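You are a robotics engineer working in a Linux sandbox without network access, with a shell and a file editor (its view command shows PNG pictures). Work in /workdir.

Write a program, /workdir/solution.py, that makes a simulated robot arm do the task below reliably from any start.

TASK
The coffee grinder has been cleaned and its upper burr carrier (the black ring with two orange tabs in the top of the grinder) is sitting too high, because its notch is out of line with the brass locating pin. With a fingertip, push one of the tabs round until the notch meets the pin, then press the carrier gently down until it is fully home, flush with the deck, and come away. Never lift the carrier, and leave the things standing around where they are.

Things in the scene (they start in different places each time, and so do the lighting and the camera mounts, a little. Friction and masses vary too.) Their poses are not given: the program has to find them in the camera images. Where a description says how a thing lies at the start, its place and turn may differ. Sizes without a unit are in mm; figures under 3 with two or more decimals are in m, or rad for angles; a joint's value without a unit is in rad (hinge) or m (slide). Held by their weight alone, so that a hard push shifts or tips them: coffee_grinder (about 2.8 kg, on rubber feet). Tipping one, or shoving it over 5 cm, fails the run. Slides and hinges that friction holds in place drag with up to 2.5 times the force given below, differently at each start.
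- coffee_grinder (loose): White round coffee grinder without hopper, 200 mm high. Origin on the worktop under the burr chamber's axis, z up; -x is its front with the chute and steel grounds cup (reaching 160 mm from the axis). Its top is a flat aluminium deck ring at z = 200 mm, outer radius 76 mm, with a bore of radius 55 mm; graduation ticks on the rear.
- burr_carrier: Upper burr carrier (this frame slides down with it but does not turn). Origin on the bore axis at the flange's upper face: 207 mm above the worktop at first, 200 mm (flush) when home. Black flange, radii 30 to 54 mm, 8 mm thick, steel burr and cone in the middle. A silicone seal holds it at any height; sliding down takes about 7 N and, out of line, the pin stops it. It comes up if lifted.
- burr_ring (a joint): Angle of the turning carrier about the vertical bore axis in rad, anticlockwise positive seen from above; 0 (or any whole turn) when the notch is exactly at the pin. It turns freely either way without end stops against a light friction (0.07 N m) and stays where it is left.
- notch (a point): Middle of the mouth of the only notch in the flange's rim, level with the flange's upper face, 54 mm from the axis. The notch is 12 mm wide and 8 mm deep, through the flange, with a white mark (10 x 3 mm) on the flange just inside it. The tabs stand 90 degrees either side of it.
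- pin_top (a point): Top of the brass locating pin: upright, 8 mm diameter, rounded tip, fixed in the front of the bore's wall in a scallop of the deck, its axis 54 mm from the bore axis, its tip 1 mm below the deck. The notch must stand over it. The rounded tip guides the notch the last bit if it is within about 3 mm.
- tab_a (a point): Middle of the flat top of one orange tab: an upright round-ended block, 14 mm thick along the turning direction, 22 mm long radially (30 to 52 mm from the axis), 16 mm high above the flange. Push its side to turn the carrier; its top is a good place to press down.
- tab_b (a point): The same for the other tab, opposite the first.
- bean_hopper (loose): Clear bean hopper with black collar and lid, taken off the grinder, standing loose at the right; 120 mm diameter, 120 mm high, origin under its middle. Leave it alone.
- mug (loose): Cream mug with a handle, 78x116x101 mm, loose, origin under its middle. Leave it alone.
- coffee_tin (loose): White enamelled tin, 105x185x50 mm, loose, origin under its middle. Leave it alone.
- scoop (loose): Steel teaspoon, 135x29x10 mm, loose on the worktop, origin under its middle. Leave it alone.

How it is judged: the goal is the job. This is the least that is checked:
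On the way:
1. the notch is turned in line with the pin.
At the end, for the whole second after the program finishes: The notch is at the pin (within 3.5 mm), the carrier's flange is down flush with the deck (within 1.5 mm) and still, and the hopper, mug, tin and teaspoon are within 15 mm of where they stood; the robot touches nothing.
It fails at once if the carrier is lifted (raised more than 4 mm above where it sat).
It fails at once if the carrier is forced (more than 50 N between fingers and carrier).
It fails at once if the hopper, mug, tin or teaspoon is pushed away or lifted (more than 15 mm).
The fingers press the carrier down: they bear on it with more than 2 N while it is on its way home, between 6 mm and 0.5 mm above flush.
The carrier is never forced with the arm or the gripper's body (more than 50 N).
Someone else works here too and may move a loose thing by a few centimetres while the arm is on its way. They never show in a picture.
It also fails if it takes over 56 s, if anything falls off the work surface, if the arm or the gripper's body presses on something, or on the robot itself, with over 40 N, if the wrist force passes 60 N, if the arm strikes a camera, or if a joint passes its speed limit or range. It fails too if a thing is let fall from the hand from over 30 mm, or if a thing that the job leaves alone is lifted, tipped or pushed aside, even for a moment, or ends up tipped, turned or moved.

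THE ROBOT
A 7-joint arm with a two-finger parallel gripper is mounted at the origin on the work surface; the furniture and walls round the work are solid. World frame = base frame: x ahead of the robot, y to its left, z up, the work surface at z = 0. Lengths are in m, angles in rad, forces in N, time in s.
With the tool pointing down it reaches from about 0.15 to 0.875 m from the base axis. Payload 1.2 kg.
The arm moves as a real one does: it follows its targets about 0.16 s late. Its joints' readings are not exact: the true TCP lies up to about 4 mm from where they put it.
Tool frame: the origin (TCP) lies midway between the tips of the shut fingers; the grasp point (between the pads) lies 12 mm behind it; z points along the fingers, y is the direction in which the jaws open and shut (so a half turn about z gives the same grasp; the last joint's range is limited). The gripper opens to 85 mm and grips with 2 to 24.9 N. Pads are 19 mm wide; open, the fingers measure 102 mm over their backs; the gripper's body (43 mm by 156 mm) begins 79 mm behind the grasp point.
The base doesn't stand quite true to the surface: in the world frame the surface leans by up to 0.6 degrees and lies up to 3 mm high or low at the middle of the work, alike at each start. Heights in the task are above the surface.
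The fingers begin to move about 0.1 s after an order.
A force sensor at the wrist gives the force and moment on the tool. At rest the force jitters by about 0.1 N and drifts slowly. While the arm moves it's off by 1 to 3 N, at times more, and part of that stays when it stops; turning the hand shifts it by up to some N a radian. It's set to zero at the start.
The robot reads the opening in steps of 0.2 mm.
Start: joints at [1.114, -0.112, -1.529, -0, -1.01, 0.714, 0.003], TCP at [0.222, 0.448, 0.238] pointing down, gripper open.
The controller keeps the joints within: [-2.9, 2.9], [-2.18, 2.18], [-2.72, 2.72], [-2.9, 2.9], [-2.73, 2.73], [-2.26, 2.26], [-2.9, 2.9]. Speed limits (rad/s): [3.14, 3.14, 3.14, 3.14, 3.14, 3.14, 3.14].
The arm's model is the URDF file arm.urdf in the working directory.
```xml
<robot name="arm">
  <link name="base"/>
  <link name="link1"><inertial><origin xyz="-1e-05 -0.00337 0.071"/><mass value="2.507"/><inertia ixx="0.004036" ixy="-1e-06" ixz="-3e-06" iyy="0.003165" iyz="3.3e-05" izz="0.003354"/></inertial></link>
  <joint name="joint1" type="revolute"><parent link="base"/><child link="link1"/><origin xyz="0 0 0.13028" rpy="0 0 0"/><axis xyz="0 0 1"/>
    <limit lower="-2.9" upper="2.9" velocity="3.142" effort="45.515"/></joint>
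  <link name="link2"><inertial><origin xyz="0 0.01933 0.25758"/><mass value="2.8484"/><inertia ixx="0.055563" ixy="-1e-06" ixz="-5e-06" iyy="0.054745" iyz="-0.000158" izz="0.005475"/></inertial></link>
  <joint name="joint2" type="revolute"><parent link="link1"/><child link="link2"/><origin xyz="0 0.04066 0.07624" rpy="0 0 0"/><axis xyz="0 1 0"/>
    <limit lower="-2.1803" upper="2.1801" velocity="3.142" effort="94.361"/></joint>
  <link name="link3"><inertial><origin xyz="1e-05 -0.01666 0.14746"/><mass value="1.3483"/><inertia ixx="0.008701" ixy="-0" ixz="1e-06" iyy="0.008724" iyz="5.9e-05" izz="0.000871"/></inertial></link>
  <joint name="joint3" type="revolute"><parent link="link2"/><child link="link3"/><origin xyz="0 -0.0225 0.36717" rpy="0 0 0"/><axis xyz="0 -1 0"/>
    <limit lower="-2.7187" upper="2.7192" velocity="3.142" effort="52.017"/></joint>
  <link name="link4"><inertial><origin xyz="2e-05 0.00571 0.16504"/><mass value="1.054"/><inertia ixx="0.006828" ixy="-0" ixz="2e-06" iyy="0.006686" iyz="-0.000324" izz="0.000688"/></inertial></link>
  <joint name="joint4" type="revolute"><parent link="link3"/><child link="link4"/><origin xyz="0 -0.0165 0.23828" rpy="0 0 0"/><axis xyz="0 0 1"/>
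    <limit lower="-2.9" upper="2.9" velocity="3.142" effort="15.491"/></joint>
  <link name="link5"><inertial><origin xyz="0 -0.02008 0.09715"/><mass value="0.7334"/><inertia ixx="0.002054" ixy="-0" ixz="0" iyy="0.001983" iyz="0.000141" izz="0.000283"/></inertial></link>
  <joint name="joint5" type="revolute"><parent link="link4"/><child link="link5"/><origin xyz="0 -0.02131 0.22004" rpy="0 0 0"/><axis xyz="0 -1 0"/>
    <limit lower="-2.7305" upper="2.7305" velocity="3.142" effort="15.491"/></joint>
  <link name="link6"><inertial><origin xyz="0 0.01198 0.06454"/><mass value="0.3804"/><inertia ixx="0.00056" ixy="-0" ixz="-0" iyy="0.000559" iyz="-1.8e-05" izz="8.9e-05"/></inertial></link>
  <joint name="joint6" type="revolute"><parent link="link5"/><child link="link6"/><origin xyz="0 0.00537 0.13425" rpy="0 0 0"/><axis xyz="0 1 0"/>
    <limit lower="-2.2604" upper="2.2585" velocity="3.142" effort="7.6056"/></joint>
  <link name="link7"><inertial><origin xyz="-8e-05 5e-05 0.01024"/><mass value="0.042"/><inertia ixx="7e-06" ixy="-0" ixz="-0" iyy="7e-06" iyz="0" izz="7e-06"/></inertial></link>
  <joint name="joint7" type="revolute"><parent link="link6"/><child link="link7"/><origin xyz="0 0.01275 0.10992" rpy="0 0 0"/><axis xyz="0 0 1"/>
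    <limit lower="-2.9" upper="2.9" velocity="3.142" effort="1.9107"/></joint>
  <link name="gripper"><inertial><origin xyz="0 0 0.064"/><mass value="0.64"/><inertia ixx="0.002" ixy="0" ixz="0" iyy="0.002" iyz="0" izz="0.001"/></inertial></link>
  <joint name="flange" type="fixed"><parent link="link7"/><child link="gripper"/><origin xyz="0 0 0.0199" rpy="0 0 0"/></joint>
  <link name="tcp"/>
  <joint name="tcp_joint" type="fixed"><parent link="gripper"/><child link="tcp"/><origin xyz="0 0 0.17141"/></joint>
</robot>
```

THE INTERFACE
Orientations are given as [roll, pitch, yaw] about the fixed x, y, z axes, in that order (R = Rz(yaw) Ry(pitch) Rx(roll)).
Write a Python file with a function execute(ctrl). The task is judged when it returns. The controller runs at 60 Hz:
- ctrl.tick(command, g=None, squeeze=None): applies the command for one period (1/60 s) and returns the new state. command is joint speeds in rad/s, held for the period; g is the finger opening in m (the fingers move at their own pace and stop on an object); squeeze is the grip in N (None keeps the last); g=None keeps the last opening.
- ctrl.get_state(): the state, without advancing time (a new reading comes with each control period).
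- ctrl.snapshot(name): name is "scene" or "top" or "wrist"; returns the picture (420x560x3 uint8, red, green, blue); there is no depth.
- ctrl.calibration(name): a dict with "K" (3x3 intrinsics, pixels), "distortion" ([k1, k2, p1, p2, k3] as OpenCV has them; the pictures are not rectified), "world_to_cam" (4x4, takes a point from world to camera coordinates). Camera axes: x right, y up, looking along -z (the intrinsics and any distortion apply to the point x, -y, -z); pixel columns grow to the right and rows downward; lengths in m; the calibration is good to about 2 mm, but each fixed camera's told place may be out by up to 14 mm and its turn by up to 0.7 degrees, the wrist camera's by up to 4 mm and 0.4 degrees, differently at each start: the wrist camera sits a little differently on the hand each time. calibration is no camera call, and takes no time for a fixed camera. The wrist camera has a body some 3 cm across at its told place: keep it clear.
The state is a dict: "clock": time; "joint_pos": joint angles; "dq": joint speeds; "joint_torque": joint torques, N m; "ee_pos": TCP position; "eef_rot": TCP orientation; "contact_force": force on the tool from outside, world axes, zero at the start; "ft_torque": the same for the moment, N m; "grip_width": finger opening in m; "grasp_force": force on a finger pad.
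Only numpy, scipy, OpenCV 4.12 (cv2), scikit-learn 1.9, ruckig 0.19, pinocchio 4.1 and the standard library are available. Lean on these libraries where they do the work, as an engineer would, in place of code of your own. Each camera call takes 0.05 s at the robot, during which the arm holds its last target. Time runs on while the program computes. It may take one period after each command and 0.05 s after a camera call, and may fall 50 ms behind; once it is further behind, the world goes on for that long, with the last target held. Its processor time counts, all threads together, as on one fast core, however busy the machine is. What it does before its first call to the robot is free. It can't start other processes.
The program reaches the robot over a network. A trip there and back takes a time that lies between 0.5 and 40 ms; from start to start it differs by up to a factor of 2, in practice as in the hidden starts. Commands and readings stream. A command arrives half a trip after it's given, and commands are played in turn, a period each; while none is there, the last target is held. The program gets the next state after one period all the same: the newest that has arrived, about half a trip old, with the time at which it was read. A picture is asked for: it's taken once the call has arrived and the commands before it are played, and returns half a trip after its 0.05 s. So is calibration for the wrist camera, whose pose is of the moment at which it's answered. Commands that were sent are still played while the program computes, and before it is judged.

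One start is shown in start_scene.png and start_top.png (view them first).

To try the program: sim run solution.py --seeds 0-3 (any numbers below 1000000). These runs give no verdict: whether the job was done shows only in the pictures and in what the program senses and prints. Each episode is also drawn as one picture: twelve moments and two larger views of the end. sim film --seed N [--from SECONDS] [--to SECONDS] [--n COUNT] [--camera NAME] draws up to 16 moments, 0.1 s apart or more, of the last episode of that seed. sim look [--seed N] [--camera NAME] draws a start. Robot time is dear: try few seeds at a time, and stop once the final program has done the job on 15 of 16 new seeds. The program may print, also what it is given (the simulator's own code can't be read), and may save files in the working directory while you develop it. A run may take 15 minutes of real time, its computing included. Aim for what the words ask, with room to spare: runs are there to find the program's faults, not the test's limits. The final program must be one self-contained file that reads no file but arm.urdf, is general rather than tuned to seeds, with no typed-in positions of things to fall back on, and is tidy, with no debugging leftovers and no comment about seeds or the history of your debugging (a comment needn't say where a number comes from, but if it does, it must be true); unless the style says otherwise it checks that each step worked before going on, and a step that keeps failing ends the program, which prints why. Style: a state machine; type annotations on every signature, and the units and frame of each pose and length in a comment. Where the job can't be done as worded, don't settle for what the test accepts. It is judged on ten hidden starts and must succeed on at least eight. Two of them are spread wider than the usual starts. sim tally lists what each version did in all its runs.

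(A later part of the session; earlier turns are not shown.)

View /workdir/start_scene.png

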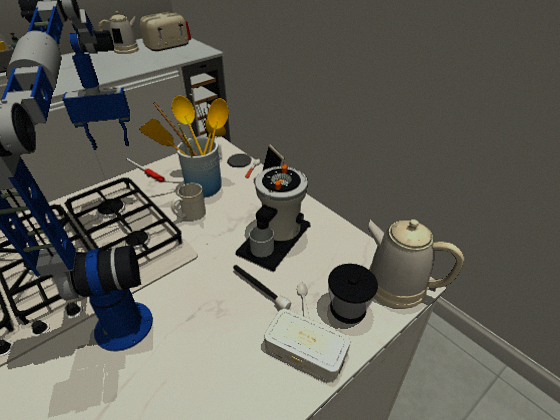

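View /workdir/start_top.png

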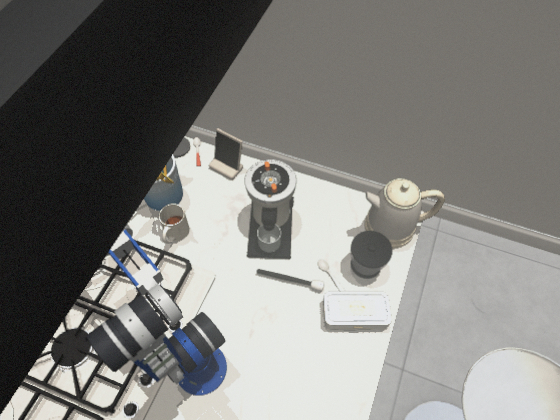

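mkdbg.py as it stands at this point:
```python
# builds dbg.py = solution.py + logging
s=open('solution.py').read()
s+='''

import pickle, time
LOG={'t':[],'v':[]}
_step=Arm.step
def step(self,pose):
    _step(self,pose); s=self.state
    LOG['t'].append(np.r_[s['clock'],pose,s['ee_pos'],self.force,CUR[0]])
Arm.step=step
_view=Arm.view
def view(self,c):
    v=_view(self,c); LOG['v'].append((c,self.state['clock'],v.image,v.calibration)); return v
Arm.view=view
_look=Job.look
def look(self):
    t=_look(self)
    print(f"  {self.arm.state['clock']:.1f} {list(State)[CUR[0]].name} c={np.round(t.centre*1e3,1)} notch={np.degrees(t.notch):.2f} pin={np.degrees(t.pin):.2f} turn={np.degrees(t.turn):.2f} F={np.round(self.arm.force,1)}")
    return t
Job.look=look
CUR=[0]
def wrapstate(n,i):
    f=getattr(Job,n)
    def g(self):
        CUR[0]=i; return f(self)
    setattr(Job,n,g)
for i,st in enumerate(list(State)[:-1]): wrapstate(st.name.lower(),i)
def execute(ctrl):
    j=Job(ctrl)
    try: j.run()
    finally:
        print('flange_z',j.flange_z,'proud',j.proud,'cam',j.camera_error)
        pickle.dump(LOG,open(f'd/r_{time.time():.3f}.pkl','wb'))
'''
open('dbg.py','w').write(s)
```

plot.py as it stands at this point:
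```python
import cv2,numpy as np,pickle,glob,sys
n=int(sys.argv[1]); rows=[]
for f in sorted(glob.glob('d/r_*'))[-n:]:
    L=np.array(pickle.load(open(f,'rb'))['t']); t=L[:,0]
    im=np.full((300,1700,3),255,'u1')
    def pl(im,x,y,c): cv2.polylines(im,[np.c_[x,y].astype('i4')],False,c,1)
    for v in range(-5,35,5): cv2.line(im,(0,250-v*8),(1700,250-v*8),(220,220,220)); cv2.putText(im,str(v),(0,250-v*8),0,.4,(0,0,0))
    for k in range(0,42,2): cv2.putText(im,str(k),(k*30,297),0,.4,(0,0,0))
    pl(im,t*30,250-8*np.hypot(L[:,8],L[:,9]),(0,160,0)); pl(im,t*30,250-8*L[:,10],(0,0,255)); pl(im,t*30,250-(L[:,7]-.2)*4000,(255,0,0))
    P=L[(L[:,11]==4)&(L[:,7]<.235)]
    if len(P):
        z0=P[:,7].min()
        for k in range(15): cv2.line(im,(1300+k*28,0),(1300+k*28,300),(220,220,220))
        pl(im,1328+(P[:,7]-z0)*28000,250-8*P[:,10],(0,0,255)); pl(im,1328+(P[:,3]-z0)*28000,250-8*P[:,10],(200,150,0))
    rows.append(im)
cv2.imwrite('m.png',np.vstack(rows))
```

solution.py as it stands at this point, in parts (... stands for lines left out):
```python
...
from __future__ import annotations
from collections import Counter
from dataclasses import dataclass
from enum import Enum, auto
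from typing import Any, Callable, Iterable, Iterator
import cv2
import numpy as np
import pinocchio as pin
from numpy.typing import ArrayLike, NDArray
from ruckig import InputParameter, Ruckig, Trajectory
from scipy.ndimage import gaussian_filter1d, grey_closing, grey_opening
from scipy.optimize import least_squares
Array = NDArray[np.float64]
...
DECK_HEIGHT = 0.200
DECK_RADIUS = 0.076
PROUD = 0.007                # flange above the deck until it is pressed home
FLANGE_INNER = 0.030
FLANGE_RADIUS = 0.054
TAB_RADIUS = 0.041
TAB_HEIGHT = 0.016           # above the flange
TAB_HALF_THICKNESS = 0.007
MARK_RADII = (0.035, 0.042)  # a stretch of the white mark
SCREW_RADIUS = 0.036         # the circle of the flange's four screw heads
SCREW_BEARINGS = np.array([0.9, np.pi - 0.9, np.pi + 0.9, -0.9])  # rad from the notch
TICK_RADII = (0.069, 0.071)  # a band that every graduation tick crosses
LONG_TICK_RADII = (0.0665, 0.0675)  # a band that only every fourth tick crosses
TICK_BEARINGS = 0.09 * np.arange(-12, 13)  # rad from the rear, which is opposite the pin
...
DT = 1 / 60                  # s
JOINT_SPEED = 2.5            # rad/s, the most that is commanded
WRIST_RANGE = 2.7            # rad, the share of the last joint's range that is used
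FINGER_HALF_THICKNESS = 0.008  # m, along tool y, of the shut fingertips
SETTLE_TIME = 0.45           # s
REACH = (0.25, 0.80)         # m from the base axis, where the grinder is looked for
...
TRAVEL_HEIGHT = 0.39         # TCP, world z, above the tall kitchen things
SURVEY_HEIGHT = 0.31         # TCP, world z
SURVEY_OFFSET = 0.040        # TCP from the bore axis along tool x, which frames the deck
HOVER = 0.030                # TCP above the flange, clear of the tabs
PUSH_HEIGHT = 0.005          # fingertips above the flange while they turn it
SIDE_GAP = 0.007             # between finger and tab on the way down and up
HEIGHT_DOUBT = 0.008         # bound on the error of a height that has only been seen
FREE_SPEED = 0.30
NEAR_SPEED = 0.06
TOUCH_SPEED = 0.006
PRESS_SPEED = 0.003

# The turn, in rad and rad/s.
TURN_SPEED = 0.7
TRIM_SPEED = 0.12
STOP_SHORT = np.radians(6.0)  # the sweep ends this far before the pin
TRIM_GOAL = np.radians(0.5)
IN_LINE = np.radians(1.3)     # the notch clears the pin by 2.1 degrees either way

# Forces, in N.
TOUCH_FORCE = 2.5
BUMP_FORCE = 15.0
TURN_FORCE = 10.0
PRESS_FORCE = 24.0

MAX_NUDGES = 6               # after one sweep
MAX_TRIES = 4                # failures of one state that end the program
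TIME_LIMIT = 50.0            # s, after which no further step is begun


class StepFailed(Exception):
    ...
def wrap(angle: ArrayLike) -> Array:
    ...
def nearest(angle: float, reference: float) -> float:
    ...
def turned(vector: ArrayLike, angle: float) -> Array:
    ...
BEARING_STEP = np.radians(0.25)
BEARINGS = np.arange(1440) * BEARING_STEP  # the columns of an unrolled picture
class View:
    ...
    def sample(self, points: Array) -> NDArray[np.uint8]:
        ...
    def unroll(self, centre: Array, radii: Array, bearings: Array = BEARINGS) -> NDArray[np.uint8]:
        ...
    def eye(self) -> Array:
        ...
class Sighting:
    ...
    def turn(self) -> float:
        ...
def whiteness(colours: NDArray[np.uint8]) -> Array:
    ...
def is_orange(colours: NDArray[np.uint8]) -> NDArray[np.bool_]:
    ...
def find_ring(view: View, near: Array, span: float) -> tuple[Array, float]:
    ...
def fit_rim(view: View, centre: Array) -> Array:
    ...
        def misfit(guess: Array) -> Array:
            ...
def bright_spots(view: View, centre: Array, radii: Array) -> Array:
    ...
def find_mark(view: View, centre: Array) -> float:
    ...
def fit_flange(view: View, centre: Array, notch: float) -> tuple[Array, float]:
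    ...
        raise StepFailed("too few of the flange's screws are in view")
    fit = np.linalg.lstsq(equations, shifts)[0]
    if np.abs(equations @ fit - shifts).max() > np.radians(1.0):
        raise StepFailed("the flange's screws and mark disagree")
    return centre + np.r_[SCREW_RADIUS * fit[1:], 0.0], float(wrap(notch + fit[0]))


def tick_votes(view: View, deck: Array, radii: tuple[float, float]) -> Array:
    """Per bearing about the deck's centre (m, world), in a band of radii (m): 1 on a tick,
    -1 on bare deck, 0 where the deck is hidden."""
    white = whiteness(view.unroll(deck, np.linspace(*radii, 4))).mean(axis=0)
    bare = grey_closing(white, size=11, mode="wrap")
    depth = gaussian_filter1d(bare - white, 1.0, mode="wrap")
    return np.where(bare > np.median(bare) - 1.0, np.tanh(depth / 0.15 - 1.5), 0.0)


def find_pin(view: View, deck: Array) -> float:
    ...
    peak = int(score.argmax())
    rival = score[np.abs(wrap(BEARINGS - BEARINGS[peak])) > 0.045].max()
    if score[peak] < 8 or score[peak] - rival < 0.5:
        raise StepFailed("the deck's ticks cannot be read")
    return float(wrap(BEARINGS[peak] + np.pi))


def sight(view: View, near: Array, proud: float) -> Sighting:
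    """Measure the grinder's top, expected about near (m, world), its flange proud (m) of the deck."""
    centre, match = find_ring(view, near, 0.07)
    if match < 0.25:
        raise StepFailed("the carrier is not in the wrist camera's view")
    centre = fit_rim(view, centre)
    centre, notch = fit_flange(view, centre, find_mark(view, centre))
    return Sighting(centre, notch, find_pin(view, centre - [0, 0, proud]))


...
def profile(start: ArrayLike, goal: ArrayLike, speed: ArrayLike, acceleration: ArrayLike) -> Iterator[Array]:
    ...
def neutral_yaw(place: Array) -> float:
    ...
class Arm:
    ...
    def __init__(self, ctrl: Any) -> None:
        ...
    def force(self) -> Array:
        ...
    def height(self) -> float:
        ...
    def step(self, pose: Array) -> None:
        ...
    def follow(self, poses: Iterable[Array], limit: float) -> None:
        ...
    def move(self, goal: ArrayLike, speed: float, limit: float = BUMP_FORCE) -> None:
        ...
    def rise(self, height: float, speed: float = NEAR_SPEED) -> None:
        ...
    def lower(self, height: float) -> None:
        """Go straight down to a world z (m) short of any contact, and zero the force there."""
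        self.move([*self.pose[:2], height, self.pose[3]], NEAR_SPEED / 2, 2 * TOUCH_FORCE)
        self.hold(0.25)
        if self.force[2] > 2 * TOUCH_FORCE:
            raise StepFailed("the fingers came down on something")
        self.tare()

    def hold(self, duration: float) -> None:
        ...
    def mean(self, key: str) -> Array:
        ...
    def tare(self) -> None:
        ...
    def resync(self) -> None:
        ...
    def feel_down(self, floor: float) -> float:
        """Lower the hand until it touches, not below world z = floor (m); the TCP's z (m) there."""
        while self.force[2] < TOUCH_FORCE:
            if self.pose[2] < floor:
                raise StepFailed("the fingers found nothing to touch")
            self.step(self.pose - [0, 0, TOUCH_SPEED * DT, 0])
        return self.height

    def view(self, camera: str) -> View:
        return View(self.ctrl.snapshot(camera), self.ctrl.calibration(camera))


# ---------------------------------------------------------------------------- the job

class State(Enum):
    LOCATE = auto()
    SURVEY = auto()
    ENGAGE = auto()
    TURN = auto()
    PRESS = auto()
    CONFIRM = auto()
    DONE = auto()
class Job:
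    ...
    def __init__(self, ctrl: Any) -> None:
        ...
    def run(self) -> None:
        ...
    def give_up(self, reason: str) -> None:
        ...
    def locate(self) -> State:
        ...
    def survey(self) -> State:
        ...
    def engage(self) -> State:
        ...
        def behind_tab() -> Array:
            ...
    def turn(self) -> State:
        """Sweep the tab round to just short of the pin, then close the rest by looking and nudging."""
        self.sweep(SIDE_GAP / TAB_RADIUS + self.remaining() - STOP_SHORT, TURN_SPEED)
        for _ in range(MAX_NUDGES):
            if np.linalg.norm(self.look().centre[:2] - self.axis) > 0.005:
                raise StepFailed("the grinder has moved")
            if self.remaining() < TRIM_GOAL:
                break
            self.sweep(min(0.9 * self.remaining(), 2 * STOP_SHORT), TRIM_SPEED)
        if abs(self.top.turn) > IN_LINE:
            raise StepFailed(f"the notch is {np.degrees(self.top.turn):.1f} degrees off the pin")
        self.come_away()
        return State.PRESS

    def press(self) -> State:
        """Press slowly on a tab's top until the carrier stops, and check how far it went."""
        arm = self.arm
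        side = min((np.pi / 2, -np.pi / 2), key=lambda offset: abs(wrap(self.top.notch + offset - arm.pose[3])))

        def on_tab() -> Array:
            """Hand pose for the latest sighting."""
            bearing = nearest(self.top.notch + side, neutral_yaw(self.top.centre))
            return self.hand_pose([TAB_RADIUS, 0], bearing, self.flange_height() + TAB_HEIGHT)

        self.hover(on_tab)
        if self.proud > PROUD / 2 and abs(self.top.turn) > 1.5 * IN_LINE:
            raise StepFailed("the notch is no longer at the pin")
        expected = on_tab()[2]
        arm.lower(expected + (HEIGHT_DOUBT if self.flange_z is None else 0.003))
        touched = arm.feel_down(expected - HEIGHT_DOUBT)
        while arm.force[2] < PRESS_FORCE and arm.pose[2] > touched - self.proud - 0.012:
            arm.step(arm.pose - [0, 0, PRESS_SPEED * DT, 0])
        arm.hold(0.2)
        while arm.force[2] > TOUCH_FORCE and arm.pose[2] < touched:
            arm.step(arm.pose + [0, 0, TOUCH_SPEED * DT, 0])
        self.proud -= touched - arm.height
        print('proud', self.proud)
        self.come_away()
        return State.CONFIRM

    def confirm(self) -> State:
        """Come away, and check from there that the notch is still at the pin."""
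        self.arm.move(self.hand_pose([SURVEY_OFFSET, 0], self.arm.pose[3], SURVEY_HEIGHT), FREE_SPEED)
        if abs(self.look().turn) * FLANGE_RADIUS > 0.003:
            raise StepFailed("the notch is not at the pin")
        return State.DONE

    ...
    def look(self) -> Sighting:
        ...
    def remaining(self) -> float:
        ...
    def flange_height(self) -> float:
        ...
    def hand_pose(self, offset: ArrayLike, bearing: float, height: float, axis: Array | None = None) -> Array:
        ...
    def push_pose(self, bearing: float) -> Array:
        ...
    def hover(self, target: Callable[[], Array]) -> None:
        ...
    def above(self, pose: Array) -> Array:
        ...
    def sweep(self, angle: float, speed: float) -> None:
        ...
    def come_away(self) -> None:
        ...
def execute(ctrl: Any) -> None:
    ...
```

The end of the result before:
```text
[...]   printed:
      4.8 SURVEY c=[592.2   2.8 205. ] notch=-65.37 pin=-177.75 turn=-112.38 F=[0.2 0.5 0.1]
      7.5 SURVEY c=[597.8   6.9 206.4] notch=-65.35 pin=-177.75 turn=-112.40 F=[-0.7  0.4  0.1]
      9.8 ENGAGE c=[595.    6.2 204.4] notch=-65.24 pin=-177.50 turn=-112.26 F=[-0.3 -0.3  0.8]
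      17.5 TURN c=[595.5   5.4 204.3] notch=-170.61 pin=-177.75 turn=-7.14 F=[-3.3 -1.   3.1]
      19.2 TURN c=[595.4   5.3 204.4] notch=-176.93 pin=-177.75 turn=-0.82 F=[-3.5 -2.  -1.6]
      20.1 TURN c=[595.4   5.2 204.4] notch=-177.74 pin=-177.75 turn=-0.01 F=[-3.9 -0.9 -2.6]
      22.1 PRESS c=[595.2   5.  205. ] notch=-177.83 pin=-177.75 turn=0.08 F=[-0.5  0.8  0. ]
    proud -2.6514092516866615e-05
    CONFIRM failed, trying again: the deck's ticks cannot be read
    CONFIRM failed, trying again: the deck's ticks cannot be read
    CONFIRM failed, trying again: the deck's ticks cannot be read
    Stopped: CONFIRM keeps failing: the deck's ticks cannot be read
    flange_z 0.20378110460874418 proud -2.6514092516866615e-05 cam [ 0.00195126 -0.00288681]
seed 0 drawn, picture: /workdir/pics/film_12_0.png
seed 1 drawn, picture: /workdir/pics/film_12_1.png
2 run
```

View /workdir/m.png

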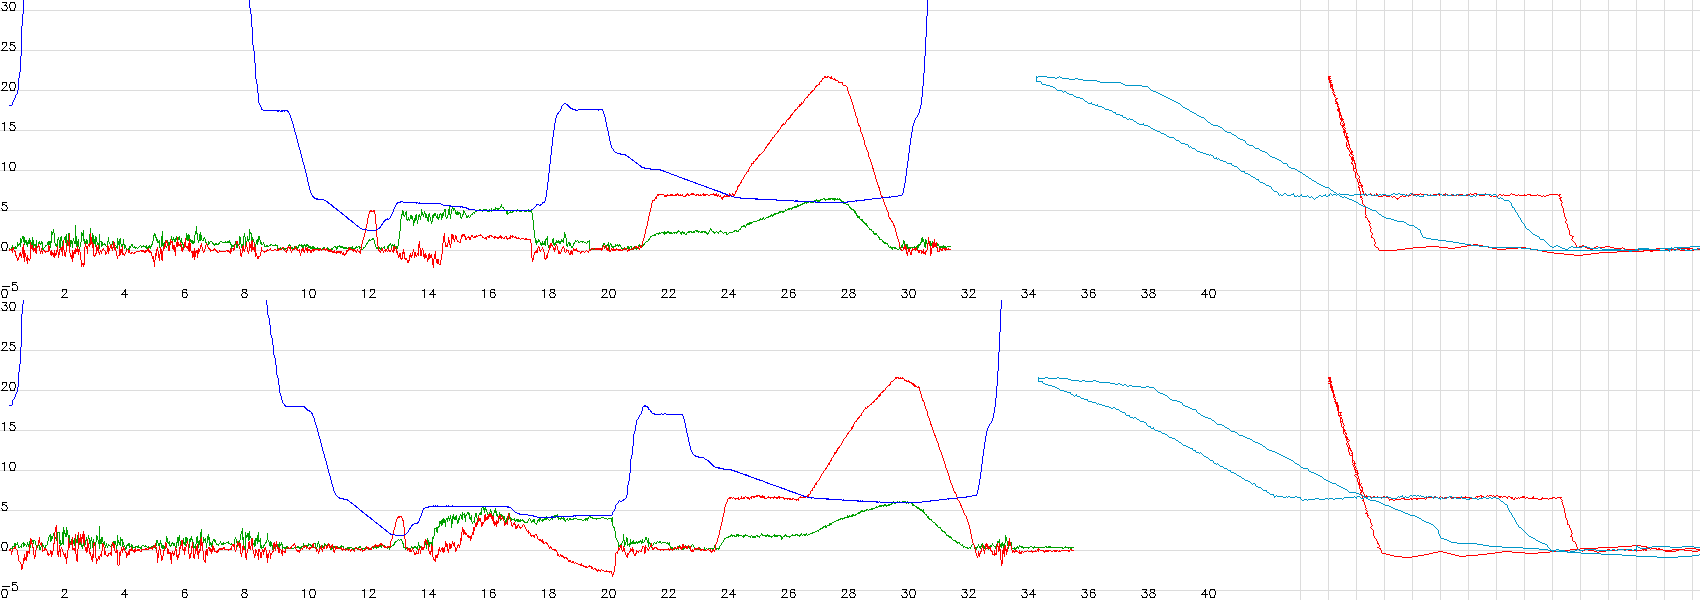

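```bash
cd /workdir; cat > an4.py <<'E'
import cv2,numpy as np,pickle,glob,time
from solution import *
rows=[];ims=[]
for f in sorted(glob.glob('d/r_*'))[-2:]:
    V=pickle.load(open(f,'rb'))['v']
    c0=find_ring(View(*V[1][2:]),np.array([.525,0,.207]),.45)[0]
    for k in (5,-1):
        v=View(*V[k][2:]); C=fit_rim(v,find_ring(v,c0,.07)[0]); print(C)
        u=v.unroll(C-[0,0,.007*(k>0)],np.arange(.078,.030,-.0003)).copy(); u[[23,30,35,38,80],::6]=(255,0,0); rows.append(u); ims.append(cv2.resize(v.image,(360,270),interpolation=cv2.INTER_AREA))
cv2.imwrite('m.png',np.vstack(rows+[np.hstack(ims)])[...,::-1])
E
python an4.py
```

View /workdir/m.png

View /workdir/pics/film_12_1.png

```text
[0.526255   0.07519615 0.20430608]
[0.52549413 0.0750294  0.19733971]
[0.59793466 0.00724838 0.20430632]
[0.59824664 0.00601349 0.20630877]
```

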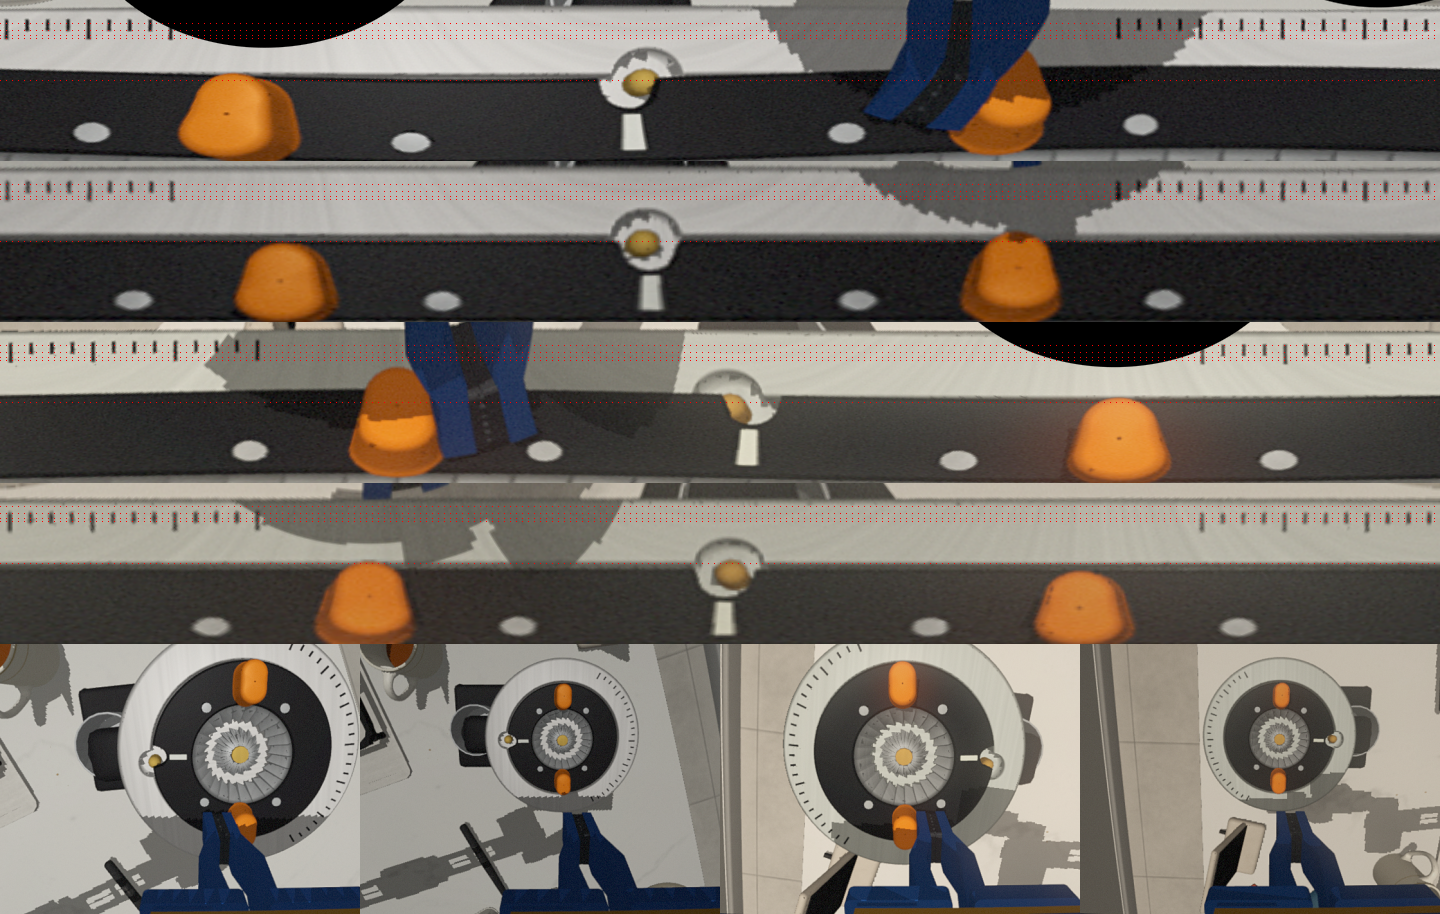

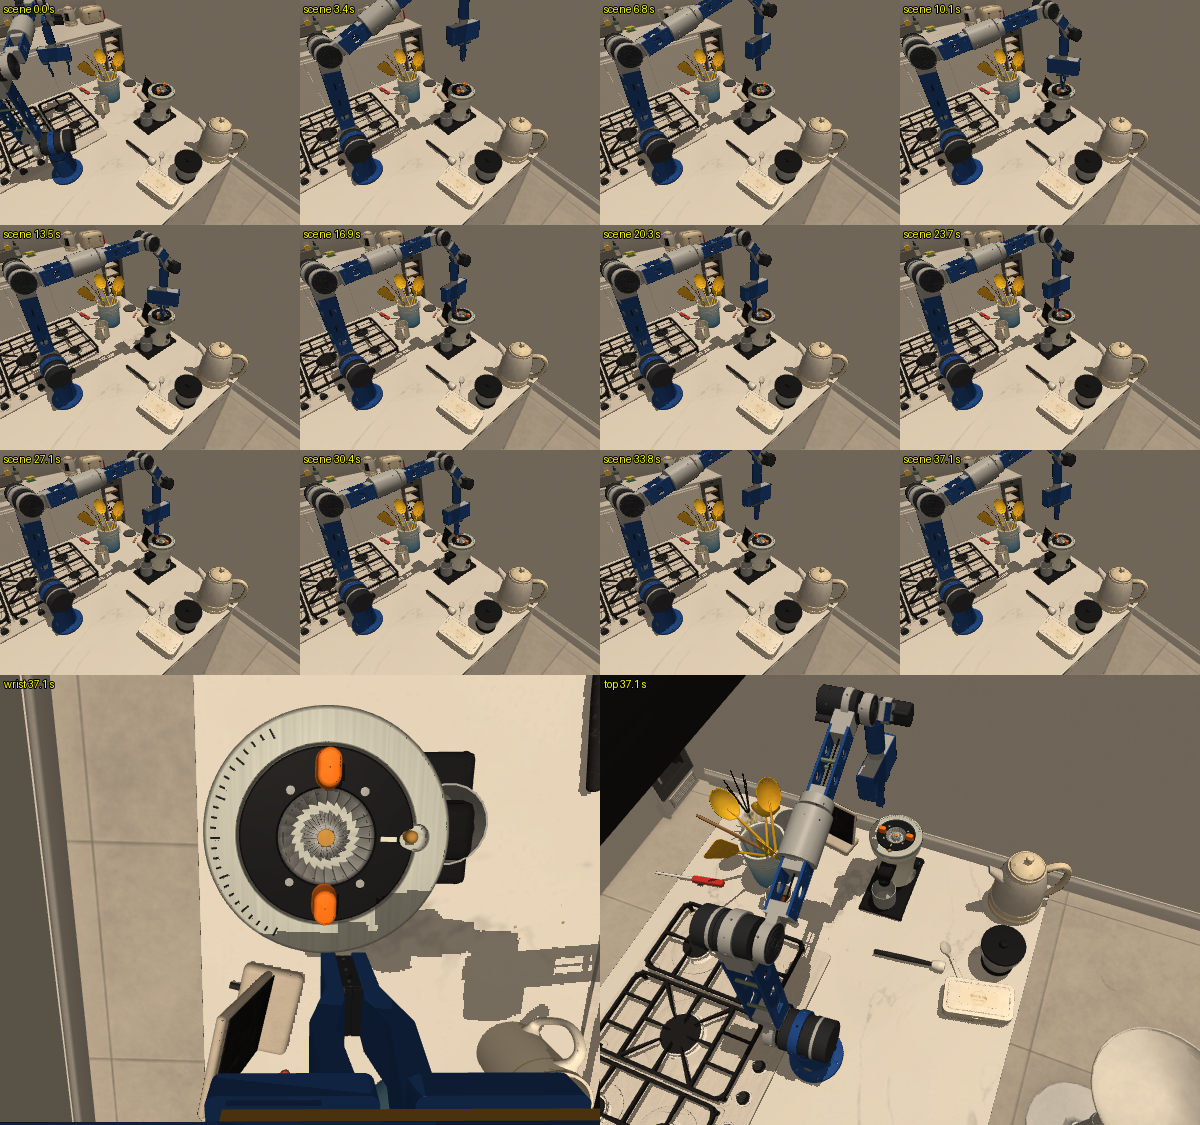

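```bash
cd /workdir; python - <<'E'
s=open('solution.py').read()
a=s.index("def tick_votes"); b=s.index("def sight(")
s=s[:a]+'''def tick_scores(view: View, deck: Array, scale: float) -> Array:
    """For each bearing about the deck's centre (m, world), how well the graduation fits with its
    middle there and its radii times scale. A tick counts 1, bare deck -1 and hidden deck 0."""
    scores = np.zeros_like(BEARINGS)
    for radii, ticks in ((TICK_RADII, TICK_BEARINGS), (LONG_TICK_RADII, TICK_BEARINGS[::4])):
        white = whiteness(view.unroll(deck, scale * np.linspace(*radii, 4))).mean(axis=0)
        bare = grey_closing(white, size=11, mode="wrap")
        depth = gaussian_filter1d(bare - white, 1.0, mode="wrap")
        votes = np.where(bare > np.median(bare) - 1.0, np.tanh(depth / 0.15 - 1.5), 0.0)
        scores += np.interp(BEARINGS[:, None] + ticks, BEARINGS, votes, period=2 * np.pi).sum(axis=1)
    return gaussian_filter1d(scores, 1.0, mode="wrap")


def find_pin(view: View, deck: Array) -> float:
    """The pin's world bearing (rad) about the deck's centre (m, world).

    The flange hides most of the pin, so it is found as the point opposite the middle tick.
    Several scales are tried, because the rim's outline may be that of the slightly wider bore.
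    """
    scores = max((tick_scores(view, deck, scale) for scale in (0.98, 0.99, 1.0, 1.01)), key=np.max)
    peak = int(scores.argmax())
    rival = scores[np.abs(wrap(BEARINGS - BEARINGS[peak])) > 0.045].max()
    if scores[peak] < 6 or scores[peak] - rival < 1:
        raise StepFailed("the deck's ticks cannot be read")
    return float(wrap(BEARINGS[peak] + np.pi))


'''+s[b:]
a=s.index("        touched = arm.feel_down(expected"); b=s.index("    def confirm")
s=s[:a]+'''        touched = arm.feel_down(expected - HEIGHT_DOUBT)
        arm.press_to_stop(touched - self.proud)
        travel = touched - arm.let_go(touched)
        if travel > self.proud + 0.003:
            raise StepFailed("the fingers slipped off the tab")
        self.proud -= travel
        self.flange_z = touched - travel - TAB_HEIGHT
        if self.proud > FLUSH:
            raise StepFailed(f"the carrier stopped {1000 * self.proud:.1f} mm above the deck")
        self.come_away()
        return State.CONFIRM

'''+s[b:]
s=s.replace('''    def view(self''','''    def press_to_stop(self, stop: float) -> None:
        """Press down on a sliding thing that should come to a stop with the TCP at world z = stop (m).

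        Near the stop the force may rise only a little above what the sliding took. The hand gives
        way sideways, since the arm would otherwise drag the tab round as it bends under the load.
        """
        limit = PRESS_FORCE
        while self.force[2] < limit and self.pose[2] > stop - MAX_BEND:
            self.step(self.pose + DT * np.r_[SIDE_YIELD * self.force[:2], -PRESS_SPEED, 0])
            near_stop = self.height < stop + 0.001
            if not near_stop:
                limit = PRESS_FORCE
            elif limit == PRESS_FORCE:
                limit = min(PRESS_FORCE, self.force[2] + SEAT_FORCE)
        self.hold(0.3)

    def let_go(self, ceiling: float) -> float:
        """Ease off until only just touching, not above world z = ceiling (m); the TCP's z (m) there."""
        while self.force[2] > TOUCH_FORCE and self.pose[2] < ceiling:
            self.step(self.pose + DT * np.r_[SIDE_YIELD * self.force[:2], TOUCH_SPEED, 0])
        return self.height

    def view(self''')
s=s.replace('''            near_stop = self.height < stop + 0.001
            if not near_stop:
                limit = PRESS_FORCE
            elif limit == PRESS_FORCE:
                limit = min(PRESS_FORCE, self.force[2] + SEAT_FORCE)
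''','''            if self.height > stop + 0.001:
                limit = min(PRESS_FORCE, self.force[2] + SEAT_FORCE)
''')
s=s.replace("PRESS_FORCE = 24.0\n","PRESS_FORCE = 26.0           # the most that is ever pressed with\nSEAT_FORCE = 5.0             # added to the sliding force to be sure of the stop\n")
s=s.replace("PRESS_SPEED = 0.003\n","""PRESS_SPEED = 0.004
SIDE_YIELD = 0.001           # m/s per N of sideways force while pressing
MAX_BEND = 0.020             # the arm's target below its TCP while pressing
FLUSH = 0.0007               # a flange no prouder than this is home
""")
s=s.replace("NEAR_SPEED / 2, 2 * TOUCH_FORCE)","NEAR_SPEED / 2, TURN_FORCE)")
s=s.replace("min(0.9 * self.remaining()","min(0.8 * self.remaining()")
open('solution.py','w').write(s)
E
cat > an5.py <<'E'
import cv2,numpy as np,pickle,glob,time,sys
from solution import *
import solution as S
for f in sorted(glob.glob('d/r_*'))[-int(sys.argv[1]):]:
    V=pickle.load(open(f,'rb'))['v']
    r=[find_ring(View(*V[k][2:]),np.array([.525,0,.207]),.45) for k in (0,1)]; c0=max(r,key=lambda x:x[1])[0]
    out=[]
    W=[x for x in V if x[0]=='wrist']
    for x in W:
        v=View(*x[2:]); pr=0 if x is W[-1] else .007
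        try:
            m=find_ring(v,c0,.07)[1]; s=sight(v,c0,pr); c0=s.centre
            sc=max((tick_scores(v,s.centre-[0,0,pr],k) for k in (.98,.99,1,1.01)),key=np.max); p=sc.argmax(); rv=sc[np.abs(wrap(BEARINGS-BEARINGS[p]))>.045].max()
            mk=bright_spots(v,s.centre,np.linspace(*MARK_RADII,8)).min(0); d=np.abs(wrap(BEARINGS-s.notch))
            out.append(f'{m:.2f}/{sc[p]:.0f}/{sc[p]-rv:.1f}/{mk[d<.02].max():.1f}-{mk[d>.2].max():.1f}')
        except StepFailed as e: out.append(str(e))
    print(f'{r[0][1]:.2f} {r[1][1]:.2f}',*out)
E
python an5.py 2; python mkdbg.py; sim run dbg.py --seeds 2-5; python plot.py 4; python an5.py 4
```

View /workdir/m.png

```text
0.79 0.91 0.86/29/9.1/1.5-0.4 0.83/30/9.6/1.4-0.3 0.68/27/7.1/0.8-0.4 0.49/29/4.1/1.5-0.3 0.49/29/3.7/1.5-0.3 0.65/30/5.6/1.5-0.3 0.86/30/9.4/1.5-0.3
0.76 0.91 0.81/26/7.7/1.2-0.1 0.83/28/8.5/1.1-0.2 0.60/27/8.6/1.1-0.2 0.52/28/3.9/1.2-0.2 0.48/29/4.8/1.2-0.2 0.47/30/5.1/1.2-0.1 0.62/29/8.4/1.2-0.1 0.84/22/5.7/1.1-0.1 0.84/23/5.4/1.2-0.1 0.84/23/5.5/1.1-0.1 0.84/24/8.1/1.2-0.1
seed 2: ran (30.33 s, 0.17 s of it while the program computed)
  peaks (forces smoothed over 0.04 s; joint_speed as a share of its limit): {'wrist_N': 12.54, 'joint_speed': 0.63}
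  printed:
      4.6 SURVEY c=[492.9  61.1 204.5] notch=14.12 pin=164.00 turn=149.88 F=[0.3 0.2 0.4]
      7.3 SURVEY c=[489.7  67.2 204.3] notch=14.06 pin=164.00 turn=149.94 F=[-0.5 -0.1  0. ]
      8.8 ENGAGE c=[491.9  64.3 203.9] notch=14.08 pin=164.00 turn=149.92 F=[-0.1 -0.4 -0. ]
      17.0 TURN c=[491.9  64.2 203.1] notch=157.94 pin=164.00 turn=6.06 F=[-2.5  0.2  2.7]
      18.5 TURN c=[491.8  64.3 203.2] notch=163.69 pin=164.00 turn=0.31 F=[-2.8  0.3  3.1]
      20.6 PRESS c=[491.4  64.4 203.7] notch=163.71 pin=164.00 turn=0.29 F=[ 0.1  0.  -0.2]
      29.0 CONFIRM c=[491.3  64.9 200.7] notch=163.73 pin=164.00 turn=0.27 F=[ 0.2 -0.  -0.3]
    Done: the carrier is home with its notch at the pin.
    flange_z 0.19724587763248458 proud -7.757530208963269e-06 cam [0.00324732 0.0012201 ]
seed 3: ran (39.43 s, 0.15 s of it while the program computed)
  peaks (forces smoothed over 0.04 s; joint_speed as a share of its limit): {'wrist_N': 4.44, 'joint_speed': 0.63}; upsets: ['coffee_grinder was moved 25 mm at 8.1 s']
  printed:
      4.7 SURVEY c=[621.4  26.1 205.7] notch=81.90 pin=179.50 turn=97.60 F=[-0.4  0.1 -0.2]
      7.5 SURVEY c=[621.8  26.8 205.6] notch=81.95 pin=179.50 turn=97.55 F=[-0.3 -0.5 -0.5]
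      9.3 ENGAGE c=[609.3  47.6 205.2] notch=82.62 pin=179.25 turn=96.63 F=[-0.3 -0.3 -0.2]
      10.4 ENGAGE c=[609.3  46.8 205.1] notch=82.01 pin=179.50 turn=97.49 F=[-0.3 -0.2 -0.5]
    TURN failed, trying again: too little of the flange's rim is in view
      20.7 ENGAGE c=[609.1  47.2 205. ] notch=174.77 pin=179.50 turn=4.73 F=[-0.3 -0.2  0.2]
      22.7 ENGAGE c=[609.9  49.4 204.8] notch=174.80 pin=179.50 turn=4.70 F=[-0.1 -0.   0.6]
    TURN failed, trying again: too little of the flange's rim is in view
      27.1 ENGAGE c=[609.9  47.8 204.6] notch=174.70 pin=179.50 turn=4.80 F=[-0.1 -0.2  0. ]
      29.5 TURN c=[610.1  48.  205. ] notch=174.71 pin=179.50 turn=4.79 F=[-0.7  0.4 -0.3]
    TURN failed, trying again: too little of the flange's rim is in view
      33.0 ENGAGE c=[609.8  47.9 204.8] notch=178.96 pin=179.50 turn=0.54 F=[-0.  -0.2  0.4]
      35.3 TURN c=[610.1  48.  205. ] notch=178.92 pin=179.50 turn=0.58 F=[-0.1  0.  -0.3]
      36.2 TURN c=[610.1  48.  204.9] notch=178.93 pin=179.50 turn=0.57 F=[-0.   0.  -0.2]
    Stopped: TURN keeps failing: too little of the flange's rim is in view
    flange_z 0.20474082876965696 proud 0.007 cam [ 0.00033983 -0.00018547]
seed 4: ran (28.64 s, 0.18 s of it while the program computed)
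  peaks (forces smoothed over 0.04 s; joint_speed as a share of its limit): {'wrist_N': 12.3, 'joint_speed': 0.63}
  printed:
      5.0 SURVEY c=[620.7 -34.5 201. ] notch=139.33 pin=-179.25 turn=41.42 F=[0.2 0.3 0. ]
      7.7 SURVEY c=[621.2 -35.6 201.6] notch=139.43 pin=-179.25 turn=41.32 F=[ 0.6  0.5 -0.3]
      10.1 ENGAGE c=[621.4 -35.3 200.6] notch=139.39 pin=-179.25 turn=41.36 F=[ 0.2  0.4 -0.1]
      15.4 TURN c=[622.  -34.9 200. ] notch=175.08 pin=-179.00 turn=5.92 F=[-2.5 -0.6  0.5]
      16.9 TURN c=[622.  -34.8 200.2] notch=-179.44 pin=-179.25 turn=0.19 F=[-2.6 -0.3 -0.9]
      18.9 PRESS c=[621.8 -35.  200.2] notch=-179.37 pin=-179.25 turn=0.12 F=[-0.1 -0.6  0.2]
      27.3 CONFIRM c=[621.  -34.7 197.3] notch=-179.39 pin=-179.25 turn=0.14 F=[-0.   0.1  0.2]
    Done: the carrier is home with its notch at the pin.
    flange_z 0.1962778970500344 proud 1.282990564215828e-05 cam [-0.00052713 -0.00033515]
seed 5: ran (40.76 s, 0.16 s of it while the program computed)
  peaks (forces smoothed over 0.04 s; joint_speed as a share of its limit): {'wrist_N': 12.38, 'joint_speed': 0.63}
  printed:
      4.9 SURVEY c=[609.4  -8.9 202.1] notch=108.92 pin=169.25 turn=60.33 F=[-0.1 -0.2 -0.1]
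      7.6 SURVEY c=[606.7 -14.1 202.9] notch=108.89 pin=169.50 turn=60.61 F=[ 0.2 -0.8 -0.3]
      9.7 ENGAGE c=[608.1 -11.9 201.5] notch=108.98 pin=169.50 turn=60.52 F=[ 0.8 -0.   0.1]
    TURN failed, trying again: too little of the flange's rim is in view
      18.3 ENGAGE c=[608.  -11.8 201.3] notch=163.63 pin=169.50 turn=5.87 F=[-0.4 -0.1  0.1]
      19.9 ENGAGE c=[608.6 -12.2 201.2] notch=163.53 pin=169.50 turn=5.97 F=[-0.  -0.2  0. ]
    TURN failed, trying again: too little of the flange's rim is in view
      24.3 ENGAGE c=[608.6 -11.6 201.1] notch=163.59 pin=169.50 turn=5.91 F=[-0.2  0.2 -0.3]
      26.6 TURN c=[608.7 -11.7 201.4] notch=163.55 pin=169.50 turn=5.95 F=[-0.3  0.7 -0.5]
      28.1 TURN c=[608.7 -11.6 201.4] notch=168.69 pin=169.50 turn=0.81 F=[-2.9  1.4 -1.8]
      29.0 TURN c=[608.7 -11.6 201.4] notch=169.67 pin=169.50 turn=-0.17 F=[-3.   1.6 -2.7]
      31.0 PRESS c=[608.5 -11.6 201.6] notch=169.79 pin=169.50 turn=-0.29 F=[0.2 0.1 0.1]
      39.4 CONFIRM c=[607.7 -10.6 203. ] notch=169.80 pin=169.50 turn=-0.30 F=[-0.1  0.   0. ]
    Done: the carrier is home with its notch at the pin.
    flange_z 0.19648919575867518 proud 5.002401909337019e-06 cam [-0.00262194  0.00127086]
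seed 2 drawn, picture: /workdir/pics/film_16_2.png
seed 3 drawn, picture: /workdir/pics/film_16_3.png
seed 4 drawn, picture: /workdir/pics/film_16_4.png
seed 5 drawn, picture: /workdir/pics/film_16_5.png
4 run
0.79 0.90 0.73/30/9.4/1.1-0.2 0.85/29/9.2/1.3-0.1 0.55/25/6.8/1.3-0.3 0.44/27/4.4/1.2-0.3 0.46/29/4.3/1.2-0.3 0.59/30/5.7/1.3-0.2 0.83/30/9.6/1.2-0.1
0.77 0.89 0.88/31/9.6/1.7-0.2 0.76/29/8.6/1.2-0.2 0.61/30/9.0/1.1-0.3 0.56/31/4.8/1.6-0.1 0.57/31/5.7/1.6-0.2 0.73/30/6.5/1.6-0.2 0.88/30/9.3/1.7-0.3
0.79 0.91 0.59/30/8.7/1.0-0.4 0.80/28/8.1/1.5-0.3 0.63/27/7.9/1.4-0.3 0.55/24/9.6/0.9-0.3 too little of the flange's rim is in view 0.54/25/9.4/1.5-0.5 0.48/29/5.2/0.9-0.4 0.41/29/4.8/0.9-0.5 0.51/31/7.6/0.9-0.4 too little of the flange's rim is in view 0.38/30/4.9/0.9-0.5 0.50/30/6.6/0.9-0.4 0.38/29/4.9/0.9-0.4 0.39/29/4.8/0.9-0.4 the deck's ticks cannot be read
0.77 0.90 0.64/29/8.4/1.0-0.4 0.78/27/8.0/1.2-0.4 0.48/21/9.4/1.3-0.3 too little of the flange's rim is in view 0.49/21/8.5/1.6-0.5 0.56/28/4.5/1.3-0.3 0.40/27/4.6/1.3-0.4 0.54/27/4.7/1.4-0.4 0.42/27/4.6/1.3-0.4 0.40/29/5.0/1.3-0.4 0.40/29/5.0/1.4-0.4 0.51/30/5.8/1.4-0.3 the flange's rim does not fit a circle
```

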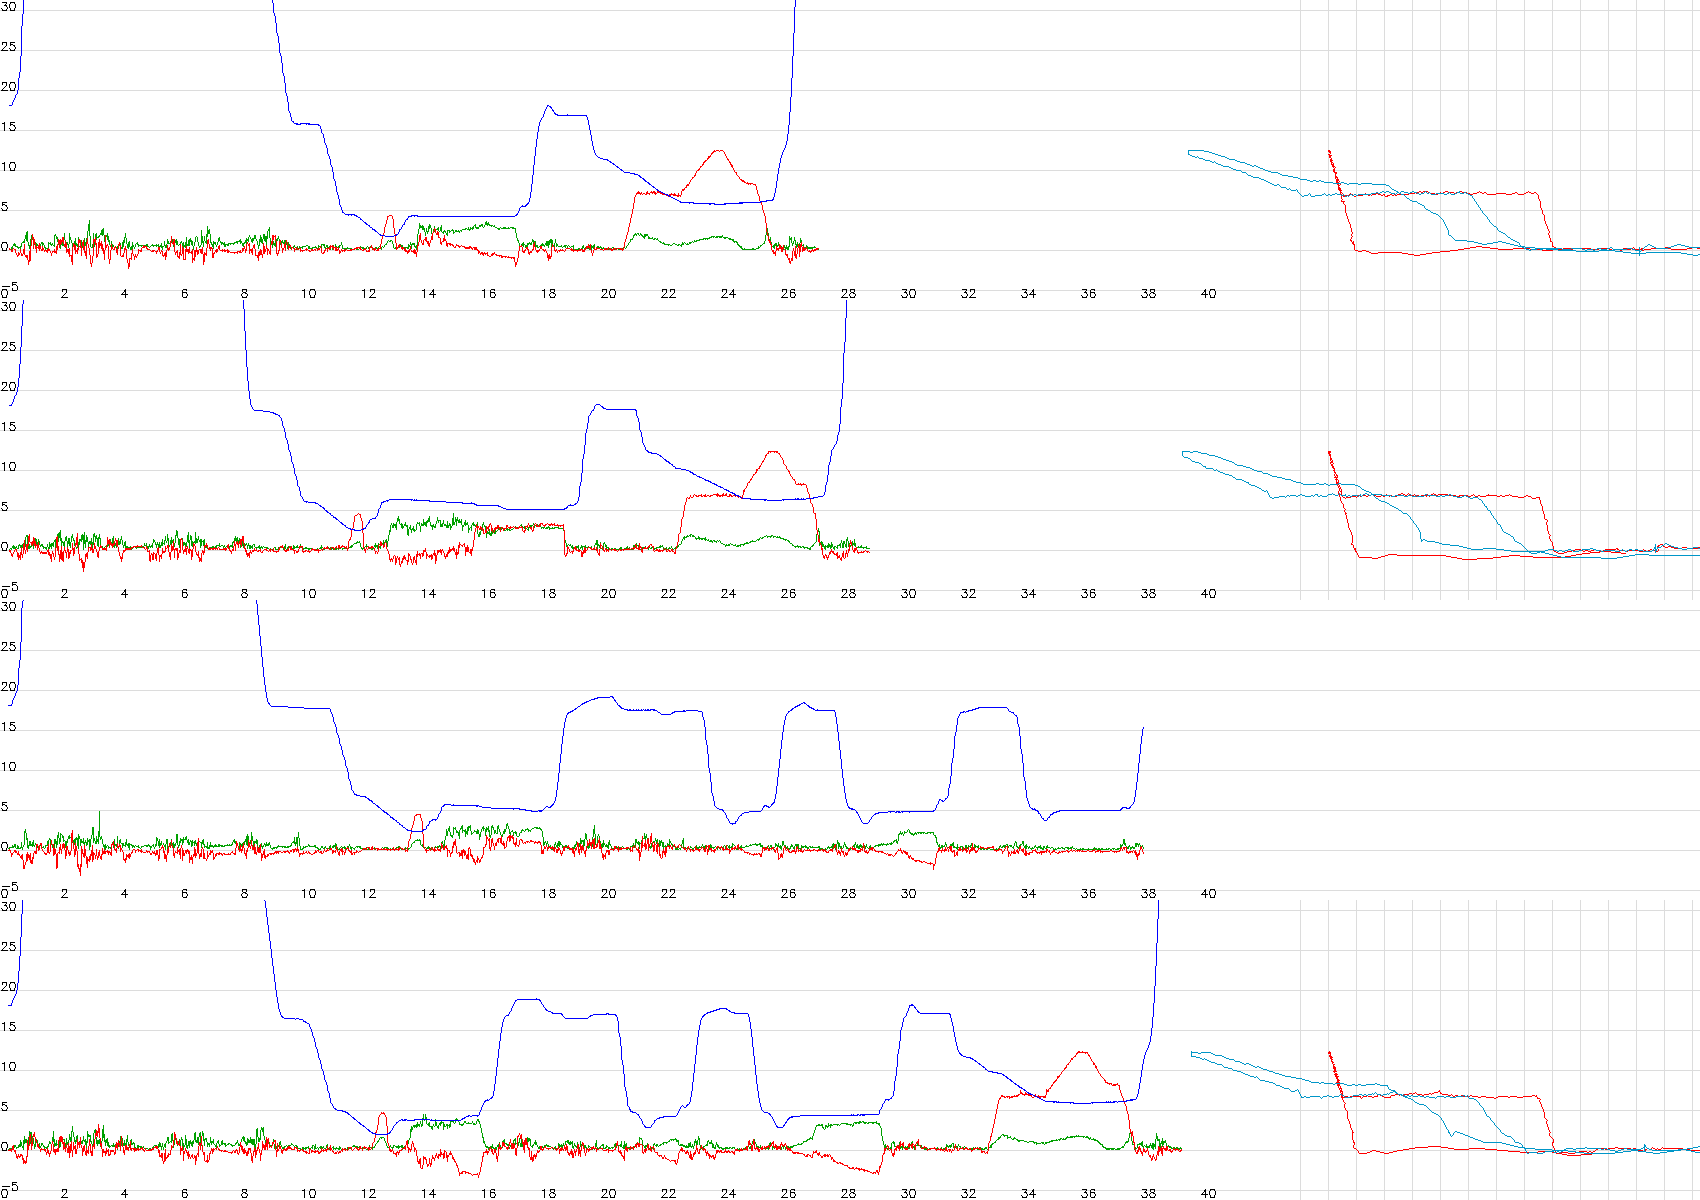

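```bash
cd /workdir; cat > an6.py <<'E'
import cv2,numpy as np,pickle,glob,time,sys
from solution import *
ims=[]
for f in sorted(glob.glob('d/r_*'))[-int(sys.argv[1]):]:
    V=pickle.load(open(f,'rb'))['v']
    c0=find_ring(View(*V[1][2:]),np.array([.525,0,.207]),.45)[0]
    W=[x for x in V if x[0]=='wrist']
    for x in W:
        v=View(*x[2:])
        try: c0=sight(v,c0,0 if x is W[-1] else .007).centre
        except StepFailed as e: print(e,c0,find_ring(v,c0,.07)); ims.append(v.image)
ims+= [0*ims[0]]*(-len(ims)%3)
cv2.imwrite('m.png',np.vstack([np.hstack(ims[i:i+3]) for i in range(0,len(ims),3)])[...,::-1])
E
python an6.py 4
```

View /workdir/m.png

```text
too little of the flange's rim is in view [0.60899815 0.04711426 0.20512737] (array([0.60699815, 0.03711426, 0.20512737]), 0.36912795901298523)
too little of the flange's rim is in view [0.60964222 0.04754879 0.20457836] (array([0.60764222, 0.03754879, 0.20457836]), 0.3823651373386383)
the deck's ticks cannot be read [0.6098612  0.04769769 0.20493542] (array([0.6078612 , 0.03769769, 0.20493542]), 0.3869548439979553)
too little of the flange's rim is in view [ 0.61085137 -0.01273035  0.20147972] (array([ 0.60685137, -0.01873035,  0.20147972]), 0.4007585346698761)
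the flange's rim does not fit a circle [ 0.61023031 -0.00922617  0.20156313] (array([ 0.61023031, -0.00922617,  0.20156313]), 0.8080894351005554)
```

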